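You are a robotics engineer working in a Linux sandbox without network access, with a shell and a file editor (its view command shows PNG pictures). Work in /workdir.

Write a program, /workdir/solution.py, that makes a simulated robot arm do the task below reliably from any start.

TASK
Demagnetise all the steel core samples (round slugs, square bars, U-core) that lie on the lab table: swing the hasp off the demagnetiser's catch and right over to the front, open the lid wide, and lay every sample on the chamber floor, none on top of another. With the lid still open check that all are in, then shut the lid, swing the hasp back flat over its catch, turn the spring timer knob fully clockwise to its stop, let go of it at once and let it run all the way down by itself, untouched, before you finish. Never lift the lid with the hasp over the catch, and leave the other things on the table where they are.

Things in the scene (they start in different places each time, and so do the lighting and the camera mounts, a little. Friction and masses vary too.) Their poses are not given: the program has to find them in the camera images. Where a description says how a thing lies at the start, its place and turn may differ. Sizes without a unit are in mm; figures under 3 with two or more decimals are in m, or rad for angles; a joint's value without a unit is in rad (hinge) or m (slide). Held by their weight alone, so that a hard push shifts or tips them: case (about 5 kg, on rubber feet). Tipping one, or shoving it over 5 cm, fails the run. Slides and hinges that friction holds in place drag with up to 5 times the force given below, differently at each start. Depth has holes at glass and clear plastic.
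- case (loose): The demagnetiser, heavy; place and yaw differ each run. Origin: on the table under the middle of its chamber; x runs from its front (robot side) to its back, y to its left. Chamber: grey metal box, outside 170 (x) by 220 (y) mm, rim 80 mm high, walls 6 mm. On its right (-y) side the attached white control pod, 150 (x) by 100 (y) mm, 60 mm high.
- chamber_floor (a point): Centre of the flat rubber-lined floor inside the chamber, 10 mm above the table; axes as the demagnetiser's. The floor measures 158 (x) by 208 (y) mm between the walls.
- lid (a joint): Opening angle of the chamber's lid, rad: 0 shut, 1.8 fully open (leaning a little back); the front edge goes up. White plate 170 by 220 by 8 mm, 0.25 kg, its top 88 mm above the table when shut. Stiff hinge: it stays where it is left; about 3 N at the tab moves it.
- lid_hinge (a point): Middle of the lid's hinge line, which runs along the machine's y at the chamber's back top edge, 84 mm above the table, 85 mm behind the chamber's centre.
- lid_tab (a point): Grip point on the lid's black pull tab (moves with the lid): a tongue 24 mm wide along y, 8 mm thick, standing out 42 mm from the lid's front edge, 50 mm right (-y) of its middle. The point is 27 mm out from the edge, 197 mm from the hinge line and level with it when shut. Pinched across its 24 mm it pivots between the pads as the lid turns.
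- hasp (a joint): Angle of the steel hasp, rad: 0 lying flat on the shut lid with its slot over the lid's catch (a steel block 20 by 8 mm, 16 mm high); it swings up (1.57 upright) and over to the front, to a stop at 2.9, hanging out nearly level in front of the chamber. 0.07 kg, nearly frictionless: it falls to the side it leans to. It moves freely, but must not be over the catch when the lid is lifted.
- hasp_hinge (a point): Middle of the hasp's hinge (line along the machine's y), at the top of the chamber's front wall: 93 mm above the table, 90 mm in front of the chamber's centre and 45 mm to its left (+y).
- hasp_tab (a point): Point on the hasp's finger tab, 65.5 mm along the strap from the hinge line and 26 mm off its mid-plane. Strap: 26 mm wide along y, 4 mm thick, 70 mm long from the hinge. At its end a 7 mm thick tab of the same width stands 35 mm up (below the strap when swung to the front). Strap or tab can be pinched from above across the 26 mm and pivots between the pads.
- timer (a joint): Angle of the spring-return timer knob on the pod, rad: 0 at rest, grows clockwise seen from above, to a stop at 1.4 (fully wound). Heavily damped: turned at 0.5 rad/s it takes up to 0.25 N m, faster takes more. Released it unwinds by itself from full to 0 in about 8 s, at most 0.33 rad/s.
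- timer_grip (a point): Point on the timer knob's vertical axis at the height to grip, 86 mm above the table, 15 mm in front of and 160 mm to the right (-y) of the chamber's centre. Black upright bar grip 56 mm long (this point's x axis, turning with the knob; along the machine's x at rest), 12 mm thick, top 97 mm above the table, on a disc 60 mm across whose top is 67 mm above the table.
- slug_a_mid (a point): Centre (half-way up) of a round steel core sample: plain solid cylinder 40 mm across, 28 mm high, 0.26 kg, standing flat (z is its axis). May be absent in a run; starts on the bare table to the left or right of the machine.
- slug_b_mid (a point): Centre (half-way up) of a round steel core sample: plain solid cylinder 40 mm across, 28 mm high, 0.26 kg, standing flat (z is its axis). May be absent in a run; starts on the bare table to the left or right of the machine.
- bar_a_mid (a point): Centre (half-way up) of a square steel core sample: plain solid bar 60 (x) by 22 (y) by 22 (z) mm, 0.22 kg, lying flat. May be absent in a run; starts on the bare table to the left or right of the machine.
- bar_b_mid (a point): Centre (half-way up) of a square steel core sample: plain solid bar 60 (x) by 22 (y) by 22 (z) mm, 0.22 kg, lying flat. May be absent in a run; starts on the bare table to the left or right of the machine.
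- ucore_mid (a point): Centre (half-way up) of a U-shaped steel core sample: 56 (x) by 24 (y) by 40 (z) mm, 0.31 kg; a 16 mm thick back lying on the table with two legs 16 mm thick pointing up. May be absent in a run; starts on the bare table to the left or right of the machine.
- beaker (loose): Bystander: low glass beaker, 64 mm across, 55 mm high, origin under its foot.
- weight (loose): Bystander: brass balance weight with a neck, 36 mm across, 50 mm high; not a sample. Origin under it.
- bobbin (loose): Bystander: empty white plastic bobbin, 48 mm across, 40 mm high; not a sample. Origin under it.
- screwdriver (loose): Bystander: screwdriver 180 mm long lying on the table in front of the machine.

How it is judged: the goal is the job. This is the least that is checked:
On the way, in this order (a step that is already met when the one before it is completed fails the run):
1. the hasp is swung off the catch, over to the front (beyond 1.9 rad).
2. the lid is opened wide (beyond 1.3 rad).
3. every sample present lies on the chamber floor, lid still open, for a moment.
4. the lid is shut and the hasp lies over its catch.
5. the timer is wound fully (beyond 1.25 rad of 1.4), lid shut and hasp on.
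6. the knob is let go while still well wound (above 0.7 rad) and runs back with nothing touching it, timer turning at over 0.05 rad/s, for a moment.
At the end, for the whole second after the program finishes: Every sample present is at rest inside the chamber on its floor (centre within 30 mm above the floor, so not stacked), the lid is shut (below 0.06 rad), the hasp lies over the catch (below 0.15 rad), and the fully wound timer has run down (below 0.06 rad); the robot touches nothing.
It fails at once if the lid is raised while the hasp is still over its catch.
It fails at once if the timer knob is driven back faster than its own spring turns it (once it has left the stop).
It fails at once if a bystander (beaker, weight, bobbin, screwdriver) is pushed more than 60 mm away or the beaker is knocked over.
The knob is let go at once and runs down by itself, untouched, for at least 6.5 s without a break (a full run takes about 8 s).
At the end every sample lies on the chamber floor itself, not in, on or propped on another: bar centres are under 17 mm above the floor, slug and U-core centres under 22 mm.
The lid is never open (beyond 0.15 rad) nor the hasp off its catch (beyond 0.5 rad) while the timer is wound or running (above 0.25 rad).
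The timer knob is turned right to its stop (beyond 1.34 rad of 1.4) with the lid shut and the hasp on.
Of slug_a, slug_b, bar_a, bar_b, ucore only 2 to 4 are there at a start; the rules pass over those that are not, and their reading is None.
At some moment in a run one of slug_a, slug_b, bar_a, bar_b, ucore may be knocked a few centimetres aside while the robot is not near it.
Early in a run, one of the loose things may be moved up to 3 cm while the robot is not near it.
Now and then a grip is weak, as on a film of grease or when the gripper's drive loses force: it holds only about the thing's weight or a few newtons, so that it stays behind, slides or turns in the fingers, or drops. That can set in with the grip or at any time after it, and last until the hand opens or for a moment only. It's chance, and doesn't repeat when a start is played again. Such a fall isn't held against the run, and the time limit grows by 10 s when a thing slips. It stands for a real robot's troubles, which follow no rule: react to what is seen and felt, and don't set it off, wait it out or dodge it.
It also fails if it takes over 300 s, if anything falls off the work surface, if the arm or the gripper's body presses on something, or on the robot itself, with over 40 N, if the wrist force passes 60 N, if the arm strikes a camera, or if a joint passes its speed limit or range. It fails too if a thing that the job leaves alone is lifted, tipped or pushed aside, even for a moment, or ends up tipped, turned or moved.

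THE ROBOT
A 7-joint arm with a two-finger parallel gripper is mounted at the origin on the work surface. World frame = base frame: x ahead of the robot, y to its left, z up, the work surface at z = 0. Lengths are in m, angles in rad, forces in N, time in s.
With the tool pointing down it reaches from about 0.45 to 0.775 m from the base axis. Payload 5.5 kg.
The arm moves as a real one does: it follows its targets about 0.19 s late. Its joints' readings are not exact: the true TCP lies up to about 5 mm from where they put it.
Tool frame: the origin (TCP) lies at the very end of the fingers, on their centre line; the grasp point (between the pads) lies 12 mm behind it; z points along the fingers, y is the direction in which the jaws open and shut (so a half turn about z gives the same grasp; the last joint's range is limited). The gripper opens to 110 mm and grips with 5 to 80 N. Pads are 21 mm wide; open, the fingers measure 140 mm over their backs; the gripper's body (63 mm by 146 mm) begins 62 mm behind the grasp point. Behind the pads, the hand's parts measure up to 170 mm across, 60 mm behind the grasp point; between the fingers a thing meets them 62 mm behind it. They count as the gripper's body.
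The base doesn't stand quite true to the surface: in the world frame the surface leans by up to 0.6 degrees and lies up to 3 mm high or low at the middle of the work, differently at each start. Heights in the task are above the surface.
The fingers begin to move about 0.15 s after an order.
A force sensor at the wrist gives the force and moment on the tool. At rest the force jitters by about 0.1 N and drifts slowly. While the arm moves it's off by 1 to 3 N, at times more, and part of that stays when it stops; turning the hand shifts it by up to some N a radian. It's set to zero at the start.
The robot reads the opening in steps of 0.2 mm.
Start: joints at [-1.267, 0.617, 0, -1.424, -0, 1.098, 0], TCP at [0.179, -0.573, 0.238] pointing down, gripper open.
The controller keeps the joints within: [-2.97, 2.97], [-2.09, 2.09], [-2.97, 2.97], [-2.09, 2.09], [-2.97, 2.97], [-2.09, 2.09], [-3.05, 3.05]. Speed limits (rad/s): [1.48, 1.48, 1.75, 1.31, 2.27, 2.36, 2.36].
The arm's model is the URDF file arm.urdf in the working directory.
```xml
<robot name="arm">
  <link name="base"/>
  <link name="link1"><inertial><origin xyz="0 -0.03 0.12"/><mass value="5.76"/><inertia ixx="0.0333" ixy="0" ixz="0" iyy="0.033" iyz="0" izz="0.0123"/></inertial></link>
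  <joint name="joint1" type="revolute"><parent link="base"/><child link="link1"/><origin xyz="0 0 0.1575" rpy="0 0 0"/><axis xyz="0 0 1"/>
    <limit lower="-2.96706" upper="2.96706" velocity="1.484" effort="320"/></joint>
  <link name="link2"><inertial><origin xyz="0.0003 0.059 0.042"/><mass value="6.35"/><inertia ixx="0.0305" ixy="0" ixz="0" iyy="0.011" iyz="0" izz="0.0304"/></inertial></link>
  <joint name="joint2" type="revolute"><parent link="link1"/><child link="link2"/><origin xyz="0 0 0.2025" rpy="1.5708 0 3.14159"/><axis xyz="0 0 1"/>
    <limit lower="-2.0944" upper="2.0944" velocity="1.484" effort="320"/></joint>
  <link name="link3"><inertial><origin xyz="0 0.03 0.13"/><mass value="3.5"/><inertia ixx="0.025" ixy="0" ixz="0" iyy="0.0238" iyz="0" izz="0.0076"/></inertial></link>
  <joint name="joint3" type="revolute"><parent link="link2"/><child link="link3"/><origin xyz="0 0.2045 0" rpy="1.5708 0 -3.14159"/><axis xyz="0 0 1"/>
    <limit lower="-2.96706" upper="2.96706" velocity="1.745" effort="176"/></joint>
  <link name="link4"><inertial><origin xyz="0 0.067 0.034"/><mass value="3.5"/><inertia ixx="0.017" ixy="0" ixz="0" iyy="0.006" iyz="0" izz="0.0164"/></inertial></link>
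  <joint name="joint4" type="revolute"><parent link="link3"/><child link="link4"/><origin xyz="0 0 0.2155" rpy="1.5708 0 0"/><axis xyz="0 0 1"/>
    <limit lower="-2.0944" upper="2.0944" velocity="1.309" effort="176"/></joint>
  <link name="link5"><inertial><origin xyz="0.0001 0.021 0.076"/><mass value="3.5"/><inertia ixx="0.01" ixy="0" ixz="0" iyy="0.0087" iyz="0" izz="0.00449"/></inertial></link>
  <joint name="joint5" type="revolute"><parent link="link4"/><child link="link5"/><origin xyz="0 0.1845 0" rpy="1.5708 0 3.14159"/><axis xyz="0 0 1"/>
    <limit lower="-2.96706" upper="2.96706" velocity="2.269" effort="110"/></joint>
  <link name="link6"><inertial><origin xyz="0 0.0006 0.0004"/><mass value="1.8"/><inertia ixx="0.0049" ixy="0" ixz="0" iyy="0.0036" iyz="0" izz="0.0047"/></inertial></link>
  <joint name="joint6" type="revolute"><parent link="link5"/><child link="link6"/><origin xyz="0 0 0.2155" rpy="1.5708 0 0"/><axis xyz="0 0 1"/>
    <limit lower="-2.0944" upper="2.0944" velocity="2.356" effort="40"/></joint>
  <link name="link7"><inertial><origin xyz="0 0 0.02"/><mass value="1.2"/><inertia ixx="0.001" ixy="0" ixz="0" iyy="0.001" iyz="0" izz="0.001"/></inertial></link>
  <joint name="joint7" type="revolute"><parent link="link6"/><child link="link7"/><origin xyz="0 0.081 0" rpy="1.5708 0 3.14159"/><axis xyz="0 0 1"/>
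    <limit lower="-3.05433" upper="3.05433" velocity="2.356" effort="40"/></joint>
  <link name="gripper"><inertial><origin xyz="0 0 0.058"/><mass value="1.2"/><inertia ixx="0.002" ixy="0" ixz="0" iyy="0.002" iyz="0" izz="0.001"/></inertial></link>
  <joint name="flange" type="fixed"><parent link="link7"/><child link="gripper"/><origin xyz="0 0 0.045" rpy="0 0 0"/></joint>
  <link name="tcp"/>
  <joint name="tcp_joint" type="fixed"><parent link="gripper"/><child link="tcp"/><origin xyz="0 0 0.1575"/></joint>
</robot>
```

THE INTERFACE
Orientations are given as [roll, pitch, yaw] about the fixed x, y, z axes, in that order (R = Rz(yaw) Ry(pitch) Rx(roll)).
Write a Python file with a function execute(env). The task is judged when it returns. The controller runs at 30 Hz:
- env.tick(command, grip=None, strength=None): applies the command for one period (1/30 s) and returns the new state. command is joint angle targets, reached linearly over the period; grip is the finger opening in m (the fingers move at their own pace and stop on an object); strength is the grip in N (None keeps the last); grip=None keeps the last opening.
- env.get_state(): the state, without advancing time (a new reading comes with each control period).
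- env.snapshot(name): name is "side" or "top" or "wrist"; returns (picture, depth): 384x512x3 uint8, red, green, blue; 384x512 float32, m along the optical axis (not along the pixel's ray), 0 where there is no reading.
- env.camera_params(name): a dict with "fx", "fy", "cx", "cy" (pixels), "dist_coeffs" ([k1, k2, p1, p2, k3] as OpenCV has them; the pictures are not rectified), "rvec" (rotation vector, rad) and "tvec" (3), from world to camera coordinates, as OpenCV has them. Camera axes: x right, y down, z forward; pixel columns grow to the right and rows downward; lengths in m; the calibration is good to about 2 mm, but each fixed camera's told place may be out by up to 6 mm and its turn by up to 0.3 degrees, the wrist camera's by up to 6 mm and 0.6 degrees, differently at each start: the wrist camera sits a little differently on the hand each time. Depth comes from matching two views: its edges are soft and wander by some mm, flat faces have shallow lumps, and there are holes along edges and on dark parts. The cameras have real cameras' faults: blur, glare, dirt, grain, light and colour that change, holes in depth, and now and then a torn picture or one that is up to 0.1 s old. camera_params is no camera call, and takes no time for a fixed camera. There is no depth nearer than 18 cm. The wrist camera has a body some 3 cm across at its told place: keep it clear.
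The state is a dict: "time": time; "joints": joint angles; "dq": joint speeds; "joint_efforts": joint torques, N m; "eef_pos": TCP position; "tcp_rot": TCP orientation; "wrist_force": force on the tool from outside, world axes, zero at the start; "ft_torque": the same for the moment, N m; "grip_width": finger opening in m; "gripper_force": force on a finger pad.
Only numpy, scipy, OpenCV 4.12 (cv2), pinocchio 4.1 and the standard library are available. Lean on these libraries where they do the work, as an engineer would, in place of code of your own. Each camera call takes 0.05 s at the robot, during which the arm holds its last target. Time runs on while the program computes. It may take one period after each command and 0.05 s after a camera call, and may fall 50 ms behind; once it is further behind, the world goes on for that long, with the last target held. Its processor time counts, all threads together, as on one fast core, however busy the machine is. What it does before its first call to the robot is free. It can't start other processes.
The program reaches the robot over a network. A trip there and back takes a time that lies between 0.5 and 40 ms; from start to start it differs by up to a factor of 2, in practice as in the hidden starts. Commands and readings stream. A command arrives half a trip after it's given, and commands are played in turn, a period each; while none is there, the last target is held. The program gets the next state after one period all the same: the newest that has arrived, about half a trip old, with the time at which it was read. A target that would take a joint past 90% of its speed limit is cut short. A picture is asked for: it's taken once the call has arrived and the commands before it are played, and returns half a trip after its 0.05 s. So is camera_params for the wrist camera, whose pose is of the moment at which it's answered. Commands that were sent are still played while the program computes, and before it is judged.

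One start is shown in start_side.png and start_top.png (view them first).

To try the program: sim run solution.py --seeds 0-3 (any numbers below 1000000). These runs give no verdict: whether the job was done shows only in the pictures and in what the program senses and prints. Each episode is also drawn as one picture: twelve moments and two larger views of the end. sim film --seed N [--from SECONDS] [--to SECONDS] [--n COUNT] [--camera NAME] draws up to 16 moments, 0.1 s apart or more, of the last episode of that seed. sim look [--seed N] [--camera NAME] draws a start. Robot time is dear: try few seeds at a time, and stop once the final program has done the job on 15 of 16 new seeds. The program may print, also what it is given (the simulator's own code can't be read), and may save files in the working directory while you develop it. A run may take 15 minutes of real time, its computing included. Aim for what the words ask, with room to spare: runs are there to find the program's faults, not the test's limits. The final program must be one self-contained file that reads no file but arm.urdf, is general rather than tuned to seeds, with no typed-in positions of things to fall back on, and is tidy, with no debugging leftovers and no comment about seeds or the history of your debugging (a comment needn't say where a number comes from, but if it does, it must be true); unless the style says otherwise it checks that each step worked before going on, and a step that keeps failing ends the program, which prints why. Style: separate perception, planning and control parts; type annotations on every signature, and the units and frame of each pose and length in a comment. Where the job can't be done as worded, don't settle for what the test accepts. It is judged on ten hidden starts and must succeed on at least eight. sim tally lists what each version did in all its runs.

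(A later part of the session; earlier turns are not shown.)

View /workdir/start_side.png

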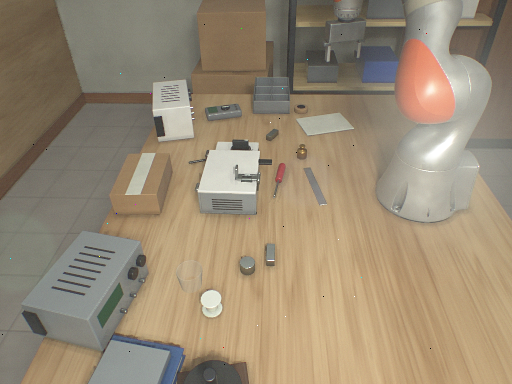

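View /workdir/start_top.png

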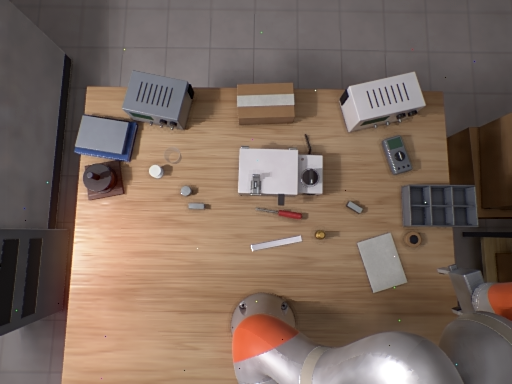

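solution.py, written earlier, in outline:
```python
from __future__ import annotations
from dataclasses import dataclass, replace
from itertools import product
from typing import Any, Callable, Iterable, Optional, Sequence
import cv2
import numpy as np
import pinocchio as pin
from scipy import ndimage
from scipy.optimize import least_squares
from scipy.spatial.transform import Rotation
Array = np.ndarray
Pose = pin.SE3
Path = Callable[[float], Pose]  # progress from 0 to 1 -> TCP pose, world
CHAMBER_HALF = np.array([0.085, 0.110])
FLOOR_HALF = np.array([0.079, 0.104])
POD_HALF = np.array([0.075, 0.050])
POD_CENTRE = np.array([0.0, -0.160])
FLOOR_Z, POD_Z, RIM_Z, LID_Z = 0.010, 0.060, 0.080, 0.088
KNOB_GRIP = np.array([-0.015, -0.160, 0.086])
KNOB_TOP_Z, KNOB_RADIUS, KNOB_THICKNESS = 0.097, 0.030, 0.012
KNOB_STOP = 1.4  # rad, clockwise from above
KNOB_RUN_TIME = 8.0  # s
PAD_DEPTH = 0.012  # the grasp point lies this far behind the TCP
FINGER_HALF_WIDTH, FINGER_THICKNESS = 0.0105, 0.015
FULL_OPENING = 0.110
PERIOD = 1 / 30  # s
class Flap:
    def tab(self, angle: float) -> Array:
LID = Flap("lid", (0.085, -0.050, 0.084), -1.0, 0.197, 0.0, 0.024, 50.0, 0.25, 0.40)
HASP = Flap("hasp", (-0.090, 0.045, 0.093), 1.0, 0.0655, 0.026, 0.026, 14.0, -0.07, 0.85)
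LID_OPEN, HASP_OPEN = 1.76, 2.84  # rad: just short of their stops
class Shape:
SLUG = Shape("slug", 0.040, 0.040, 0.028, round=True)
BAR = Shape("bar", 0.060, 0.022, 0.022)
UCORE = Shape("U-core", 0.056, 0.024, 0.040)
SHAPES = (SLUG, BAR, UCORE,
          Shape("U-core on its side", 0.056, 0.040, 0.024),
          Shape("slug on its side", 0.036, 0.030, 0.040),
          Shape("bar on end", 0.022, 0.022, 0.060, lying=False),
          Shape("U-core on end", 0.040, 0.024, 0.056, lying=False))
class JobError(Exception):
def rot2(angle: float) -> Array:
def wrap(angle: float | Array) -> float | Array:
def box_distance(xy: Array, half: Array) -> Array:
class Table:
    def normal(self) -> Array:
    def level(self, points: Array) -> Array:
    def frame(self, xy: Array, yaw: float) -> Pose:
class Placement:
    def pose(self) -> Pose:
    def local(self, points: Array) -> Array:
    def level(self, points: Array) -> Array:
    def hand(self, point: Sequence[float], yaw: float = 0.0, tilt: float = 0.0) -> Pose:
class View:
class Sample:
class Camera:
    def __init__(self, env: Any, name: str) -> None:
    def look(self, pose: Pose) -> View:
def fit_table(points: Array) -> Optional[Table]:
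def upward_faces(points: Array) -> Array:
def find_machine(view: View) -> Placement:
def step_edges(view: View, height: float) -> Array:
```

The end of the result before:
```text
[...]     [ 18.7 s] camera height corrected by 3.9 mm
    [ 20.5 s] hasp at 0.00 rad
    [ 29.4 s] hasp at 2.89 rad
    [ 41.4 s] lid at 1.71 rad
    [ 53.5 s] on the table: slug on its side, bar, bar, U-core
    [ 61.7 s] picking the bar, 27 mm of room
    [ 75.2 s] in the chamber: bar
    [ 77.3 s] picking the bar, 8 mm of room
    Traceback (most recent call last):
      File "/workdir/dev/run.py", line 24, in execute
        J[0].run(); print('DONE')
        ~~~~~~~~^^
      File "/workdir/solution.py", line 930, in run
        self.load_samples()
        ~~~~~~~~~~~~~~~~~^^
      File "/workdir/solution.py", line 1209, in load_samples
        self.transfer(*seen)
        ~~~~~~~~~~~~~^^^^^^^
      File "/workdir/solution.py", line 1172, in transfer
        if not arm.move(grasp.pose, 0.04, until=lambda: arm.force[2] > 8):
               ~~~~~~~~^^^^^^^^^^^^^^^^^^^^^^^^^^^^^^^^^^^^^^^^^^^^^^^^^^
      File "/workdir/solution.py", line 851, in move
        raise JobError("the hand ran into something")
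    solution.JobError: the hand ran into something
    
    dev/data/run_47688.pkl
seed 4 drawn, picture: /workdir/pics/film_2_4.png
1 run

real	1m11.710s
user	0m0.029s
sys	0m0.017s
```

View /workdir/pics/film_2_4.png

```bash
cd /workdir; wc solution.py; cat > dev/t.py <<'EOF'
import sys,pickle,numpy as np; sys.path.insert(0,'.'); sys.dont_write_bytecode=True
import solution as S
np.set_printoptions(precision=1,suppress=True,linewidth=170,floatmode='fixed')
R=pickle.load(open('dev/data/run_%s.pkl'%sys.argv[1],'rb'))
a,b,st=float(sys.argv[2]),float(sys.argv[3]),int(sys.argv[4])
for q,g,s,r in [l for l in R['log'] if a<=l[3]['time']<=b][::st]:
    c=S.KINEMATICS.forward(q).translation
    print('%.2f'%r['time'],'cmd',c*1e3,'err',(r['eef_pos']-c)*1e3,'F',r['wrist_force'],'Mz %.2f'%r['ft_torque'][2],'q7 %.3f %.3f'%(q[6],r['joints'][6]),'g %.0f %.0f w %.1f gf %.1f'%(g*1e3,s,r['grip_width']*1e3,r['gripper_force']))
EOF
python3 dev/t.py 47688 17.6 19.2 1; echo; python3 dev/t.py 47688 22 28 5; echo; python3 dev/t.py 47688 30.5 39 5; echo; python3 dev/t.py 47688 81 83 2
```

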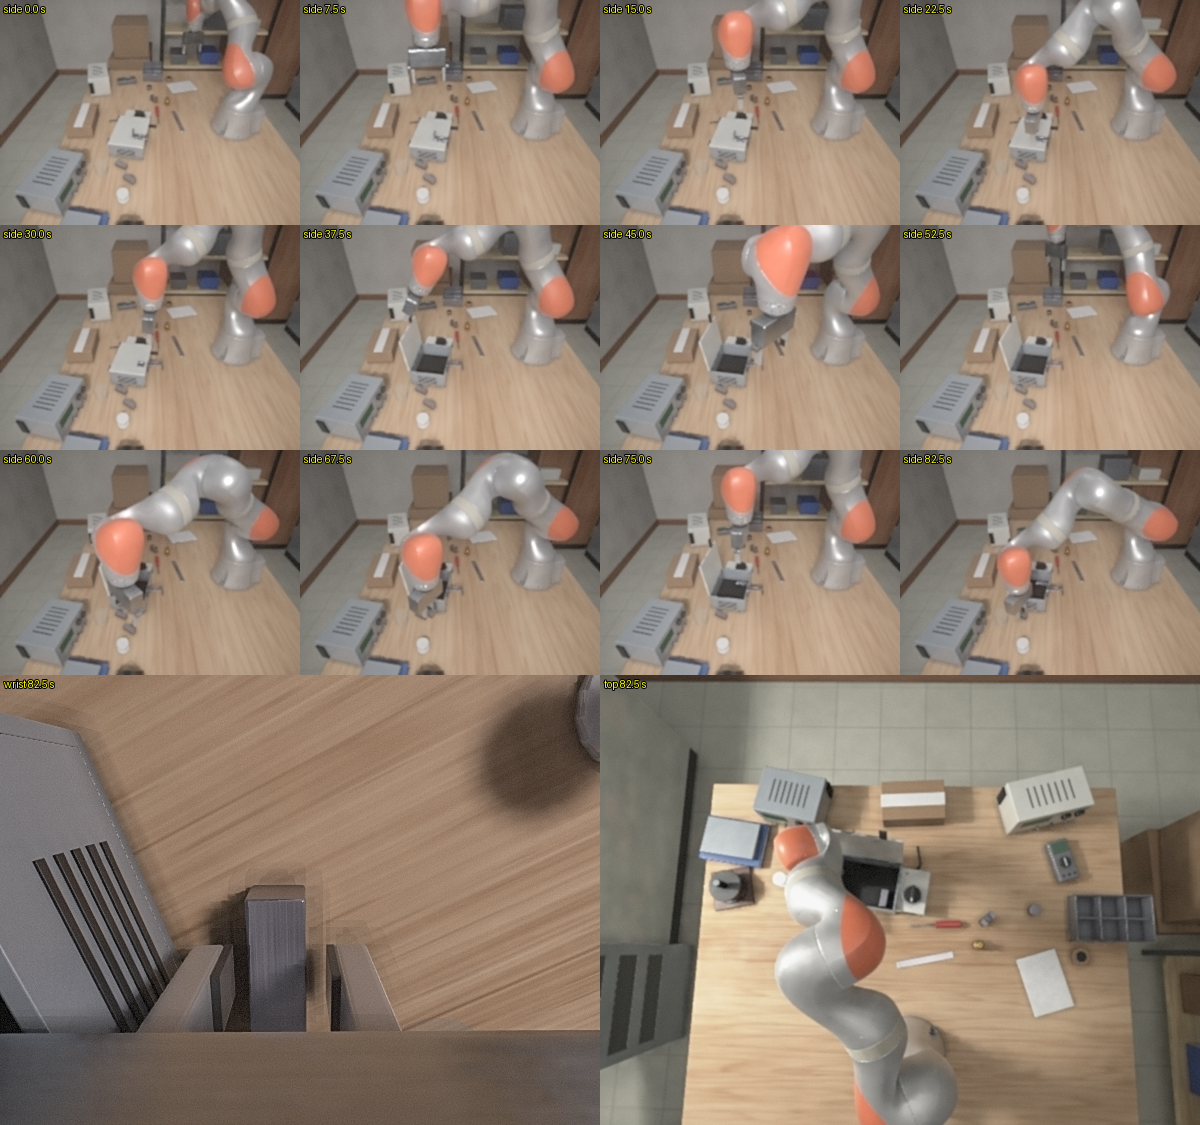

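```text
 1257  6736 57998 solution.py
17.62 cmd [565.4 128.2  99.4] err [-0.0 -0.0  1.5] F [ 2.5 -0.9  0.1] Mz -0.02 q7 0.363 0.363 g 40 20 w 40.1 gf 0.0
17.66 cmd [565.4 128.2  99.2] err [ 0.0 -0.0  1.5] F [ 2.7 -0.8  0.2] Mz -0.02 q7 0.363 0.363 g 40 20 w 40.1 gf 0.0
17.69 cmd [565.4 128.2  98.9] err [ 0.0 -0.0  1.5] F [ 2.7 -0.8  0.1] Mz -0.02 q7 0.363 0.363 g 40 20 w 40.1 gf 0.0
17.73 cmd [565.4 128.2  98.6] err [-0.0  0.0  1.5] F [ 2.7 -0.7  0.0] Mz -0.02 q7 0.363 0.363 g 40 20 w 40.1 gf 0.0
17.76 cmd [565.4 128.2  98.4] err [-0.0  0.0  1.5] F [ 2.8 -0.8  0.1] Mz -0.02 q7 0.363 0.363 g 40 20 w 40.1 gf 0.0
17.79 cmd [565.4 128.2  98.1] err [-0.0 -0.0  1.5] F [ 2.7 -0.7  0.2] Mz -0.02 q7 0.363 0.363 g 40 20 w 40.1 gf 0.0
17.82 cmd [565.4 128.2  97.8] err [ 0.0 -0.0  1.5] F [ 2.6 -0.9  0.3] Mz -0.02 q7 0.363 0.363 g 40 20 w 40.1 gf 0.0
17.86 cmd [565.4 128.2  97.6] err [-0.0  0.0  1.5] F [ 2.5 -0.9  0.2] Mz -0.02 q7 0.363 0.363 g 40 20 w 40.1 gf 0.0
17.89 cmd [565.4 128.2  97.3] err [-0.0 -0.0  1.5] F [ 2.5 -0.6  0.1] Mz -0.01 q7 0.363 0.363 g 40 20 w 40.1 gf 0.0
17.93 cmd [565.4 128.2  97.0] err [-0.0 -0.0  1.5] F [ 2.5 -0.7  0.1] Mz -0.02 q7 0.363 0.363 g 40 20 w 40.1 gf 0.0
17.96 cmd [565.4 128.2  96.8] err [-0.0  0.0  1.5] F [ 2.6 -0.7  0.0] Mz -0.02 q7 0.363 0.363 g 40 20 w 40.1 gf 0.0
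17.99 cmd [565.4 128.2  96.5] err [ 0.0 -0.0  1.6] F [ 2.6 -0.7  0.1] Mz -0.02 q7 0.363 0.363 g 40 20 w 40.1 gf 0.0
18.02 cmd [565.4 128.2  96.2] err [-0.0  0.0  1.5] F [ 2.5 -0.9  0.3] Mz -0.03 q7 0.363 0.363 g 40 20 w 40.1 gf 0.0
18.06 cmd [565.4 128.2  96.0] err [0.0 0.0 1.6] F [ 2.5 -1.0  0.3] Mz -0.02 q7 0.363 0.363 g 40 20 w 40.1 gf 0.0
18.09 cmd [565.4 128.2  95.7] err [ 0.0 -0.0  1.6] F [ 2.6 -1.1  0.2] Mz -0.02 q7 0.363 0.363 g 40 20 w 40.1 gf 0.0
18.12 cmd [565.4 128.2  95.4] err [0.0 0.0 1.6] F [ 2.8 -0.9  0.3] Mz -0.02 q7 0.363 0.363 g 40 20 w 40.1 gf 0.0
18.16 cmd [565.4 128.2  95.2] err [-0.0 -0.0  1.5] F [ 2.7 -0.9  0.1] Mz -0.02 q7 0.363 0.363 g 40 20 w 40.1 gf 0.0
18.19 cmd [565.4 128.2  94.9] err [-0.0 -0.0  1.5] F [ 2.6 -1.0  0.1] Mz -0.03 q7 0.363 0.363 g 40 20 w 40.1 gf 0.0
18.23 cmd [565.4 128.2  94.6] err [ 0.0 -0.0  1.6] F [ 2.7 -1.1  0.1] Mz -0.03 q7 0.363 0.363 g 40 20 w 40.1 gf 0.0
18.26 cmd [565.4 128.2  94.4] err [-0.0 -0.0  1.5] F [ 2.6 -1.1 -0.1] Mz -0.02 q7 0.363 0.363 g 40 20 w 40.1 gf 0.0
18.29 cmd [565.4 128.2  94.1] err [-0.0  0.0  1.5] F [ 2.4 -1.1 -0.2] Mz -0.03 q7 0.363 0.363 g 40 20 w 40.1 gf 0.0
18.32 cmd [565.4 128.2  93.8] err [ 0.0 -0.0  1.6] F [ 2.6 -1.1 -0.0] Mz -0.02 q7 0.363 0.363 g 40 20 w 40.1 gf 0.0
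18.36 cmd [565.4 128.2  93.6] err [0.0 0.0 1.5] F [ 2.7 -1.3 -0.2] Mz -0.02 q7 0.363 0.363 g 40 20 w 40.1 gf 0.0
18.39 cmd [565.4 128.2  93.3] err [0.0 0.0 1.5] F [ 2.6 -1.3  0.1] Mz -0.03 q7 0.363 0.363 g 40 20 w 40.1 gf 0.0
18.43 cmd [565.4 128.2  93.0] err [-0.0 -0.0  1.5] F [ 2.6 -1.1  0.2] Mz -0.03 q7 0.363 0.363 g 40 20 w 40.1 gf 0.0
18.46 cmd [565.4 128.2  92.8] err [ 0.0 -0.0  1.5] F [ 2.5 -1.0  0.2] Mz -0.02 q7 0.363 0.363 g 40 20 w 40.1 gf 0.0
18.49 cmd [565.4 128.2  92.5] err [ 0.0 -0.0  1.6] F [ 2.5 -1.1  0.0] Mz -0.03 q7 0.363 0.363 g 40 20 w 40.1 gf 0.0
18.52 cmd [565.4 128.2  92.2] err [0.0 0.0 1.5] F [ 2.6 -1.2 -0.0] Mz -0.03 q7 0.363 0.363 g 40 20 w 40.1 gf 0.0
18.56 cmd [565.4 128.2  92.0] err [0.0 0.0 1.5] F [ 2.4 -1.1  0.0] Mz -0.02 q7 0.363 0.363 g 40 20 w 40.1 gf 0.0
18.59 cmd [565.4 128.2  91.7] err [-0.0  0.0  1.5] F [ 2.4 -1.1 -0.1] Mz -0.03 q7 0.363 0.363 g 40 20 w 40.1 gf 0.0
18.62 cmd [565.4 128.2  91.4] err [0.0 0.0 1.6] F [ 0.3 -1.7  9.8] Mz 0.03 q7 0.363 0.363 g 40 20 w 40.1 gf 4.9
18.66 cmd [565.4 128.2  92.2] err [0.0 0.0 0.7] F [-2.3 -2.5 17.8] Mz 0.04 q7 0.363 0.363 g 40 20 w 40.1 gf 8.9
18.69 cmd [565.5 128.2  93.0] err [ 0.1  0.0 -0.2] F [-4.4 -3.0 24.9] Mz 0.04 q7 0.363 0.363 g 40 20 w 40.1 gf 12.4
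18.73 cmd [565.5 128.2  93.6] err [ 0.1  0.0 -0.8] F [-5.1 -3.2 26.9] Mz 0.03 q7 0.363 0.363 g 40 20 w 40.1 gf 13.4
18.76 cmd [565.5 128.2  95.5] err [ 0.1 -0.0 -2.7] F [-4.3 -3.0 22.1] Mz 0.04 q7 0.363 0.363 g 40 20 w 40.1 gf 11.0
18.79 cmd [565.4 128.2  98.6] err [ 0.1 -0.0 -5.6] F [-2.5 -2.5 13.6] Mz 0.09 q7 0.363 0.363 g 40 20 w 40.1 gf 6.9
18.82 cmd [565.5 128.2 102.7] err [ 0.0 -0.0 -9.5] F [ 2.2 -1.2 -1.2] Mz -0.02 q7 0.363 0.363 g 40 20 w 40.1 gf 0.0
18.86 cmd [565.5 128.2 107.7] err [ -0.0  -0.0 -14.0] F [ 2.3 -1.2 -1.5] Mz -0.03 q7 0.363 0.363 g 40 20 w 40.1 gf 0.0
18.89 cmd [565.5 128.2 113.4] err [ -0.1  -0.0 -18.4] F [ 2.3 -1.6 -1.3] Mz -0.03 q7 0.363 0.363 g 40 20 w 40.1 gf 0.0
18.93 cmd [565.5 128.2 119.6] err [ -0.1  -0.0 -22.7] F [ 2.5 -0.8 -1.5] Mz -0.02 q7 0.363 0.363 g 40 20 w 40.1 gf 0.0
18.96 cmd [565.4 128.2 126.1] err [ -0.1  -0.0 -26.4] F [ 2.5 -1.2 -1.6] Mz -0.03 q7 0.363 0.363 g 40 20 w 40.1 gf 0.0
18.99 cmd [565.4 128.2 132.5] err [ -0.1  -0.0 -29.3] F [ 2.5 -1.0 -1.1] Mz -0.03 q7 0.363 0.363 g 40 20 w 40.1 gf 0.0
19.02 cmd [565.4 128.2 138.7] err [ -0.1   0.0 -31.3] F [ 2.6 -0.8 -1.0] Mz -0.02 q7 0.363 0.363 g 40 20 w 40.1 gf 0.0
19.06 cmd [565.4 128.2 144.4] err [ -0.0  -0.0 -32.3] F [ 2.3 -0.9 -1.3] Mz -0.02 q7 0.363 0.363 g 40 20 w 40.1 gf 0.0
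19.09 cmd [565.4 128.2 149.4] err [  0.0   0.0 -32.1] F [ 3.0 -0.9 -0.9] Mz -0.02 q7 0.363 0.363 g 40 20 w 40.1 gf 0.0
19.12 cmd [565.4 128.2 153.5] err [  0.1   0.0 -30.7] F [ 2.3 -0.9 -0.7] Mz -0.02 q7 0.363 0.363 g 40 20 w 40.1 gf 0.0
19.16 cmd [565.4 128.2 156.6] err [  0.2   0.0 -28.2] F [ 3.1 -0.8 -0.1] Mz -0.02 q7 0.364 0.363 g 40 20 w 40.1 gf 0.0
19.19 cmd [565.4 128.2 158.5] err [  0.2   0.1 -24.6] F [ 2.2 -0.9  0.8] Mz -0.02 q7 0.364 0.363 g 40 20 w 40.1 gf 0.0

22.02 cmd [551.1 206.3 114.1] err [ 0.0 -0.0 13.3] F [ 2.8 -0.1 -0.2] Mz -0.02 q7 0.500 0.500 g 52 20 w 52.0 gf 0.0
22.19 cmd [551.1 206.3 112.3] err [-0.0 -0.0  4.4] F [ 2.8 -0.6 -0.8] Mz -0.02 q7 0.500 0.500 g 52 20 w 52.0 gf 0.0
22.36 cmd [551.1 206.3 112.3] err [-0.0 -0.0  0.8] F [ 2.7 -0.7 -0.2] Mz -0.02 q7 0.500 0.500 g 52 20 w 52.0 gf 0.0
22.52 cmd [551.1 206.3 112.3] err [ 0.0 -0.0  0.2] F [ 2.5 -0.7 -0.0] Mz -0.02 q7 0.500 0.500 g 0 10 w 52.0 gf 0.0
22.69 cmd [551.1 206.3 112.3] err [-0.0  0.0  0.0] F [ 2.5 -0.8 -0.0] Mz -0.02 q7 0.500 0.500 g 0 10 w 37.8 gf 0.0
22.86 cmd [551.1 206.2 112.3] err [-0.0 -0.3 -0.1] F [ 1.6 -6.1  1.6] Mz -0.08 q7 0.500 0.500 g 0 10 w 25.9 gf 10.0
23.02 cmd [551.1 206.1 112.4] err [ 0.0 -0.3 -0.1] F [ 2.2 -5.5  0.8] Mz -0.10 q7 0.500 0.500 g 0 14 w 25.9 gf 14.0
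23.19 cmd [551.1 206.0 112.4] err [-0.0 -0.2 -0.1] F [ 2.4 -4.4 -0.0] Mz -0.11 q7 0.500 0.500 g 0 14 w 25.9 gf 14.0
23.36 cmd [550.9 206.0 112.9] err [ 0.2 -0.2 -0.6] F [ 2.5 -3.5 -0.4] Mz -0.13 q7 0.499 0.500 g 0 14 w 25.9 gf 14.0
23.52 cmd [549.9 206.1 115.1] err [ 0.9 -0.3 -2.2] F [ 3.0 -2.9 -2.7] Mz -0.14 q7 0.499 0.499 g 0 14 w 25.9 gf 14.0
23.69 cmd [548.1 206.3 118.8] err [ 1.9 -0.4 -4.0] F [ 3.1 -2.5 -3.0] Mz -0.02 q7 0.497 0.499 g 0 14 w 25.9 gf 14.0
23.86 cmd [545.1 206.7 123.9] err [ 3.1 -0.6 -5.6] F [ 3.8 -2.3 -2.8] Mz -0.03 q7 0.496 0.498 g 0 14 w 25.9 gf 14.0
24.02 cmd [540.8 207.4 130.0] err [ 4.7 -0.8 -6.8] F [ 4.4 -1.8 -2.4] Mz -0.01 q7 0.495 0.496 g 0 14 w 25.9 gf 14.0
24.19 cmd [534.8 208.2 136.6] err [ 6.7 -1.0 -7.5] F [ 5.3 -2.0 -2.0] Mz -0.02 q7 0.495 0.495 g 0 14 w 25.9 gf 14.0
24.36 cmd [527.0 209.3 143.2] err [ 8.8 -1.3 -7.6] F [ 5.8 -2.0 -1.7] Mz -0.02 q7 0.495 0.495 g 0 14 w 25.9 gf 14.0
24.52 cmd [517.3 210.7 149.1] err [11.0 -1.6 -6.9] F [ 5.9 -2.1 -0.5] Mz -0.03 q7 0.497 0.495 g 0 14 w 25.9 gf 14.0
24.69 cmd [506.0 212.4 153.7] err [13.1 -1.9 -5.5] F [ 7.0 -1.1  1.1] Mz -0.04 q7 0.499 0.497 g 0 14 w 25.9 gf 14.0
24.86 cmd [493.4 214.2 156.4] err [14.7 -2.0 -3.4] F [ 6.3 -1.3  3.4] Mz -0.05 q7 0.502 0.499 g 0 14 w 25.9 gf 14.0
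25.02 cmd [480.1 216.1 156.7] err [15.6 -2.1 -0.8] F [ 6.0 -1.2  3.1] Mz -0.07 q7 0.505 0.502 g 0 14 w 25.9 gf 14.0
25.19 cmd [466.8 218.1 154.4] err [15.8 -2.0  2.1] F [5.1 0.9 4.0] Mz -0.09 q7 0.507 0.504 g 0 14 w 25.9 gf 14.0
25.36 cmd [454.1 220.0 149.8] err [15.1 -1.9  4.9] F [4.4 1.6 4.6] Mz -0.11 q7 0.509 0.507 g 0 14 w 25.9 gf 14.0
25.52 cmd [442.9 221.7 143.0] err [13.7 -1.7  7.4] F [2.8 1.5 5.0] Mz -0.13 q7 0.508 0.508 g 0 14 w 25.9 gf 14.0
25.69 cmd [433.4 223.2 134.6] err [11.6 -1.4  9.4] F [2.0 2.4 5.6] Mz -0.14 q7 0.506 0.508 g 0 14 w 25.9 gf 14.0
25.86 cmd [425.9 224.3 125.3] err [ 9.3 -1.1 10.6] F [0.5 2.6 5.4] Mz -0.16 q7 0.502 0.506 g 0 14 w 25.9 gf 14.0
26.02 cmd [420.5 225.2 115.9] err [ 6.8 -0.8 11.0] F [-0.3  3.1  5.5] Mz -0.17 q7 0.496 0.502 g 0 14 w 25.9 gf 14.0
26.19 cmd [416.9 225.9 106.9] err [ 4.6 -0.5 10.6] F [-1.0  3.2  4.2] Mz -0.18 q7 0.490 0.497 g 0 14 w 25.9 gf 14.0
26.36 cmd [414.8 226.3  98.8] err [ 2.7 -0.3  9.6] F [-2.4  3.2  3.2] Mz -0.17 q7 0.483 0.491 g 0 14 w 25.9 gf 14.0
26.52 cmd [413.8 226.5  92.1] err [ 1.3 -0.1  8.2] F [-2.1  2.0  2.6] Mz -0.15 q7 0.478 0.485 g 0 14 w 25.9 gf 14.0
26.69 cmd [413.5 226.6  86.9] err [ 0.3 -0.0  6.4] F [-1.3  1.1  2.2] Mz -0.11 q7 0.473 0.479 g 0 14 w 25.9 gf 14.0
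26.86 cmd [413.4 226.7  83.5] err [-0.2  0.0  4.5] F [-1.7  1.0  1.7] Mz -0.09 q7 0.469 0.474 g 0 14 w 25.9 gf 14.0
27.02 cmd [413.4 226.7  81.8] err [-0.3  0.0  2.4] F [-1.7  0.7  1.4] Mz -0.07 q7 0.468 0.470 g 0 14 w 25.9 gf 14.0
27.19 cmd [413.4 226.7  81.7] err [-0.3  0.0  0.6] F [-1.1  0.7  1.4] Mz -0.07 q7 0.468 0.468 g 0 14 w 25.9 gf 14.0
27.36 cmd [413.4 226.7  81.7] err [-0.3  0.0  0.1] F [-0.9  0.2  1.7] Mz -0.07 q7 0.468 0.468 g 52 14 w 25.9 gf 14.0
27.52 cmd [413.4 226.7  81.7] err [-0.0  0.0  0.0] F [ 2.9 -0.9  0.2] Mz -0.02 q7 0.468 0.468 g 52 14 w 39.8 gf 0.0
27.69 cmd [413.5 226.7  82.3] err [-0.1  0.0 -0.6] F [ 2.7 -0.9  0.2] Mz -0.02 q7 0.468 0.468 g 52 14 w 51.5 gf 0.0
27.86 cmd [417.2 226.2 100.7] err [ -3.5   0.5 -17.0] F [ 2.6 -1.0 -1.1] Mz -0.02 q7 0.473 0.468 g 52 14 w 52.0 gf 0.0

30.52 cmd [450.8 124.9 128.2] err [0.8 1.0 9.6] F [ 2.3 -1.2  0.2] Mz -0.02 q7 0.410 0.412 g 50 14 w 50.0 gf 0.0
30.69 cmd [450.8 124.9 113.7] err [ 0.2  0.2 15.3] F [ 2.1 -0.6  0.4] Mz -0.02 q7 0.410 0.411 g 50 14 w 50.0 gf 0.0
30.86 cmd [450.8 124.9  97.1] err [ 0.2  0.0 18.4] F [ 2.3 -0.6  0.5] Mz -0.02 q7 0.410 0.410 g 50 14 w 50.0 gf 0.0
31.02 cmd [450.8 124.9  83.6] err [ 0.1 -0.0 16.3] F [ 2.0 -0.6 -0.2] Mz -0.02 q7 0.410 0.410 g 50 14 w 50.0 gf 0.0
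31.19 cmd [450.8 125.0  77.2] err [ 0.1 -0.0  9.2] F [ 2.8 -1.2 -0.1] Mz -0.02 q7 0.410 0.410 g 50 14 w 50.0 gf 0.0
31.36 cmd [450.8 125.0  77.0] err [-0.1 -0.0  2.2] F [ 2.3 -1.1 -0.4] Mz -0.02 q7 0.410 0.410 g 50 14 w 50.0 gf 0.0
31.52 cmd [450.8 125.0  77.0] err [-0.0 -0.0  0.4] F [ 2.4 -1.1  0.0] Mz -0.02 q7 0.410 0.410 g 50 14 w 50.0 gf 0.0
31.69 cmd [450.8 125.0  77.0] err [-0.0 -0.0  0.1] F [ 2.3 -1.2  0.1] Mz -0.02 q7 0.410 0.410 g 0 10 w 50.0 gf 0.0
31.86 cmd [450.8 125.0  77.0] err [-0.0 -0.1 -0.0] F [ 2.2 -3.1  1.0] Mz -0.11 q7 0.410 0.410 g 0 10 w 23.9 gf 10.0
32.02 cmd [450.8 125.0  77.0] err [-0.0 -0.1  0.0] F [ 2.1 -2.9  1.1] Mz -0.12 q7 0.410 0.410 g 0 50 w 23.7 gf 50.0
32.19 cmd [450.8 125.0  77.0] err [-0.0 -0.1 -0.0] F [ 2.1 -3.0  1.1] Mz -0.12 q7 0.410 0.410 g 0 50 w 23.7 gf 50.0
32.36 cmd [450.8 125.0  77.1] err [-0.0 -0.1 -0.0] F [ 2.1 -3.0  1.0] Mz -0.11 q7 0.410 0.410 g 0 50 w 23.7 gf 50.0
32.52 cmd [450.8 124.9  78.4] err [-0.1 -0.1 -1.3] F [ 2.9 -2.7 -3.6] Mz -0.12 q7 0.411 0.410 g 0 50 w 23.7 gf 50.0
32.69 cmd [450.9 124.9  81.7] err [-0.2 -0.1 -3.4] F [ 3.3 -2.2 -4.2] Mz -0.12 q7 0.415 0.411 g 0 50 w 23.7 gf 50.0
32.86 cmd [451.2 124.9  86.9] err [-0.3 -0.1 -5.6] F [ 4.0 -1.9 -6.0] Mz -0.12 q7 0.420 0.415 g 0 50 w 23.7 gf 50.0
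33.02 cmd [451.8 124.8  94.0] err [-0.7  0.0 -7.7] F [ 5.2 -2.0 -7.0] Mz -0.12 q7 0.427 0.420 g 0 50 w 23.7 gf 50.0
33.19 cmd [452.9 124.6 102.7] err [-1.2  0.1 -9.7] F [ 5.5 -1.6 -7.2] Mz -0.12 q7 0.436 0.427 g 0 50 w 23.7 gf 50.0
33.36 cmd [454.8 124.3 113.0] err [ -2.0   0.2 -11.6] F [ 5.7 -1.6 -7.1] Mz -0.13 q7 0.445 0.435 g 0 50 w 23.7 gf 50.0
33.52 cmd [457.6 123.9 124.7] err [ -3.1   0.4 -13.3] F [ 4.7 -1.3 -7.2] Mz -0.13 q7 0.454 0.444 g 0 50 w 23.7 gf 50.0
33.69 cmd [461.5 123.3 137.6] err [ -4.3   0.6 -14.7] F [ 4.7 -1.4 -6.4] Mz -0.13 q7 0.464 0.453 g 0 50 w 23.7 gf 50.0
33.86 cmd [466.8 122.5 151.4] err [ -5.9   0.8 -15.9] F [ 4.3 -0.4 -7.6] Mz -0.14 q7 0.472 0.462 g 0 50 w 23.7 gf 50.0
34.02 cmd [473.6 121.5 165.7] err [ -7.6   1.0 -16.7] F [ 3.2 -1.6 -8.1] Mz -0.15 q7 0.479 0.470 g 0 50 w 23.7 gf 50.0
34.19 cmd [482.0 120.2 180.2] err [ -9.6   1.3 -17.1] F [ 2.2 -2.2 -7.9] Mz -0.17 q7 0.484 0.478 g 0 50 w 23.7 gf 50.0
34.36 cmd [492.0 118.7 194.6] err [-11.5   1.5 -17.1] F [ 1.0 -2.1 -7.8] Mz -0.17 q7 0.487 0.483 g 0 50 w 23.7 gf 50.0
34.52 cmd [503.6 117.0 208.5] err [-13.4   1.8 -16.7] F [-0.7 -2.6 -6.4] Mz -0.19 q7 0.489 0.487 g 0 50 w 23.7 gf 50.0
34.69 cmd [516.5 115.1 221.5] err [-15.2   2.0 -15.9] F [-1.9 -2.2 -5.3] Mz -0.20 q7 0.489 0.489 g 0 50 w 23.7 gf 50.0
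34.86 cmd [530.7 113.1 233.4] err [-16.8   2.2 -14.7] F [-4.3 -2.6 -4.0] Mz -0.21 q7 0.488 0.489 g 0 50 w 23.7 gf 50.0
35.02 cmd [545.8 110.8 244.0] err [-18.0   2.3 -13.1] F [-6.4 -3.5 -0.1] Mz -0.23 q7 0.485 0.488 g 0 50 w 23.7 gf 50.0
35.19 cmd [561.5 108.4 253.1] err [-18.8   2.5 -11.4] F [-8.2 -4.3  2.9] Mz -0.27 q7 0.482 0.485 g 0 50 w 23.7 gf 50.0
35.36 cmd [577.4 105.9 260.6] err [-19.1   2.6  -9.6] F [-8.2 -4.1  4.0] Mz -0.29 q7 0.479 0.482 g 0 50 w 23.7 gf 50.0
35.52 cmd [593.3 103.5 266.5] err [-19.0   2.6  -7.6] F [-7.8 -4.4  5.8] Mz -0.28 q7 0.475 0.479 g 0 50 w 23.7 gf 50.0
35.69 cmd [608.7 101.1 270.9] err [-18.5   2.6  -5.7] F [-7.0 -3.6  6.9] Mz -0.27 q7 0.472 0.476 g 0 50 w 23.7 gf 50.0
35.86 cmd [623.4  98.8 273.9] err [-17.6   2.5  -4.0] F [-6.7 -4.2  8.3] Mz -0.28 q7 0.470 0.473 g 0 50 w 23.7 gf 50.0
36.02 cmd [636.9  96.7 275.7] err [-16.4   2.3  -2.5] F [-5.5 -3.9  9.5] Mz -0.27 q7 0.468 0.471 g 0 50 w 23.4 gf 50.0
36.19 cmd [649.3  94.8 276.6] err [-14.8   2.1  -1.2] F [-5.2 -3.2  9.3] Mz -0.23 q7 0.467 0.469 g 0 50 w 23.4 gf 50.0
36.36 cmd [660.1  93.1 276.8] err [-13.1   1.8  -0.3] F [-4.8 -3.3 10.4] Mz -0.27 q7 0.467 0.467 g 0 50 w 23.4 gf 50.0
36.52 cmd [669.2  91.7 276.6] err [-11.2   1.5   0.4] F [-4.2 -3.1 10.0] Mz -0.22 q7 0.466 0.467 g 0 50 w 23.4 gf 50.0
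36.69 cmd [676.6  90.5 276.1] err [-9.1  1.3  0.7] F [-3.2 -2.8  9.7] Mz -0.24 q7 0.466 0.466 g 0 50 w 23.4 gf 50.0
36.86 cmd [682.2  89.6 275.6] err [-7.0  1.0  0.8] F [-2.3 -3.0  9.4] Mz -0.18 q7 0.466 0.466 g 0 50 w 23.4 gf 50.0
37.02 cmd [685.9  89.0 275.3] err [-4.8  0.7  0.7] F [-1.8 -2.3  8.5] Mz -0.19 q7 0.466 0.466 g 0 50 w 23.2 gf 50.0
37.19 cmd [687.6  88.7 275.2] err [-2.6  0.3  0.4] F [-1.5 -2.0  6.9] Mz -0.16 q7 0.466 0.466 g 0 50 w 23.2 gf 50.0
37.36 cmd [687.8  88.7 275.3] err [-0.8  0.1  0.2] F [-1.9 -1.5  5.9] Mz -0.09 q7 0.466 0.466 g 0 50 w 23.2 gf 50.0
37.52 cmd [687.8  88.7 275.3] err [-0.2 -0.0  0.1] F [-1.9 -1.3  5.3] Mz -0.12 q7 0.466 0.466 g 50 50 w 23.2 gf 50.0
37.69 cmd [687.8  88.7 275.3] err [-0.0  0.0  0.0] F [ 1.9 -0.8 -0.2] Mz -0.03 q7 0.466 0.466 g 50 50 w 37.3 gf 0.0
37.86 cmd [687.5  88.7 275.8] err [ 0.2 -0.0 -0.5] F [ 1.8 -0.8 -0.1] Mz -0.03 q7 0.466 0.466 g 50 50 w 49.6 gf 0.0
38.02 cmd [679.6  89.9 292.8] err [  7.2  -1.1 -15.8] F [ 2.4 -0.7 -1.7] Mz -0.03 q7 0.464 0.466 g 50 50 w 50.0 gf 0.0
38.19 cmd [666.5  91.7 321.1] err [ 13.5  -2.0 -29.2] F [ 2.0 -1.5 -1.1] Mz -0.03 q7 0.459 0.464 g 50 50 w 50.0 gf 0.0
38.36 cmd [658.5  92.8 338.1] err [ 10.3  -1.3 -21.5] F [ 2.0 -0.9  0.6] Mz -0.03 q7 0.457 0.460 g 50 50 w 50.0 gf 0.0
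38.52 cmd [657.6  93.0 338.8] err [ 3.4 -0.5 -5.4] F [ 0.9 -0.7  1.6] Mz -0.02 q7 0.440 0.457 g 110 50 w 50.0 gf 0.0
38.69 cmd [655.0  93.9 339.8] err [ 3.1 -0.9 -1.8] F [ 1.5 -0.9  0.3] Mz -0.02 q7 0.374 0.438 g 110 50 w 88.9 gf 0.0
38.86 cmd [650.4  95.3 341.4] err [ 4.8 -1.5 -1.9] F [ 1.6 -1.0 -0.3] Mz -0.03 q7 0.263 0.378 g 110 50 w 109.3 gf 0.0

81.02 cmd [612.0 303.4  80.7] err [ 0.2  0.1 34.2] F [2.7 3.6 0.3] Mz -0.04 q7 -2.223 -2.222 g 36 20 w 36.1 gf 0.0
81.08 cmd [612.0 303.4  68.0] err [ 0.2  0.1 35.7] F [2.4 4.0 0.8] Mz -0.04 q7 -2.223 -2.223 g 36 20 w 36.1 gf 0.0
81.15 cmd [612.0 303.4  56.3] err [ 0.3  0.1 35.3] F [ 2.9  4.2 -0.2] Mz -0.04 q7 -2.223 -2.223 g 36 20 w 36.1 gf 0.0
81.22 cmd [612.0 303.4  46.5] err [ 0.3  0.1 32.8] F [ 3.0  3.7 -0.4] Mz -0.04 q7 -2.223 -2.223 g 36 20 w 36.1 gf 0.0
81.28 cmd [612.0 303.4  39.0] err [ 0.2  0.1 28.5] F [ 2.2  3.3 -0.6] Mz -0.04 q7 -2.223 -2.223 g 36 20 w 36.1 gf 0.0
81.35 cmd [612.0 303.4  34.4] err [ 0.1  0.1 22.4] F [ 2.1  3.9 -1.0] Mz -0.04 q7 -2.223 -2.223 g 36 20 w 36.1 gf 0.0
81.42 cmd [612.0 303.4  32.8] err [ 0.1  0.0 15.2] F [ 3.1  4.3 -1.2] Mz -0.04 q7 -2.223 -2.223 g 36 20 w 36.1 gf 0.0
81.48 cmd [612.0 303.4  32.8] err [-0.0 -0.0  8.5] F [ 2.8  4.2 -1.7] Mz -0.04 q7 -2.223 -2.223 g 36 20 w 36.1 gf 0.0
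81.55 cmd [612.0 303.4  32.8] err [-0.1 -0.0  4.4] F [ 3.1  4.0 -0.8] Mz -0.05 q7 -2.223 -2.223 g 36 20 w 36.1 gf 0.0
81.62 cmd [612.0 303.4  32.8] err [-0.1 -0.0  2.2] F [ 2.5  3.8 -0.4] Mz -0.04 q7 -2.223 -2.223 g 36 20 w 36.1 gf 0.0
81.68 cmd [612.0 303.4  32.8] err [-0.0 -0.0  1.1] F [ 2.5  3.8 -0.1] Mz -0.04 q7 -2.223 -2.223 g 36 20 w 36.1 gf 0.0
81.75 cmd [612.0 303.4  32.8] err [-0.0 -0.0  0.5] F [2.6 3.8 0.1] Mz -0.04 q7 -2.223 -2.223 g 36 20 w 36.1 gf 0.0
81.82 cmd [612.0 303.4  32.8] err [-0.0 -0.0  0.3] F [2.7 3.8 0.0] Mz -0.04 q7 -2.223 -2.223 g 36 20 w 36.1 gf 0.0
81.88 cmd [612.0 303.4  32.4] err [-0.0 -0.0  0.5] F [2.5 3.8 0.1] Mz -0.04 q7 -2.223 -2.223 g 36 20 w 36.1 gf 0.0
81.95 cmd [612.0 303.4  31.4] err [-0.0  0.0  1.4] F [2.6 3.8 0.1] Mz -0.04 q7 -2.223 -2.223 g 36 20 w 36.1 gf 0.0
82.02 cmd [612.0 303.4  29.8] err [0.0 0.0 2.7] F [2.6 3.9 0.2] Mz -0.04 q7 -2.223 -2.223 g 36 20 w 36.1 gf 0.0
82.08 cmd [612.0 303.4  27.7] err [0.1 0.0 4.1] F [2.3 3.8 0.2] Mz -0.04 q7 -2.223 -2.223 g 36 20 w 36.1 gf 0.0
82.15 cmd [612.0 303.4  25.4] err [0.0 0.0 5.3] F [2.4 3.9 0.3] Mz -0.04 q7 -2.223 -2.223 g 36 20 w 36.1 gf 0.0
82.22 cmd [612.0 303.4  23.0] err [0.1 0.0 6.1] F [2.5 3.9 0.2] Mz -0.04 q7 -2.223 -2.223 g 36 20 w 36.1 gf 0.0
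82.28 cmd [612.0 303.4  20.8] err [0.0 0.0 6.3] F [ 2.7  3.8 -0.0] Mz -0.04 q7 -2.223 -2.223 g 36 20 w 36.1 gf 0.0
82.35 cmd [612.0 303.4  18.9] err [0.0 0.0 6.0] F [2.6 3.8 0.2] Mz -0.05 q7 -2.223 -2.223 g 36 20 w 36.1 gf 0.0
82.42 cmd [612.0 303.4  17.6] err [0.1 0.1 5.6] F [-3.4  1.9 36.2] Mz -0.27 q7 -2.223 -2.223 g 36 20 w 36.1 gf 18.2
82.48 cmd [612.1 303.5  23.1] err [ 0.3  0.1 -0.7] F [-14.5  -1.8  70.7] Mz -0.69 q7 -2.223 -2.223 g 36 20 w 36.1 gf 35.4
```

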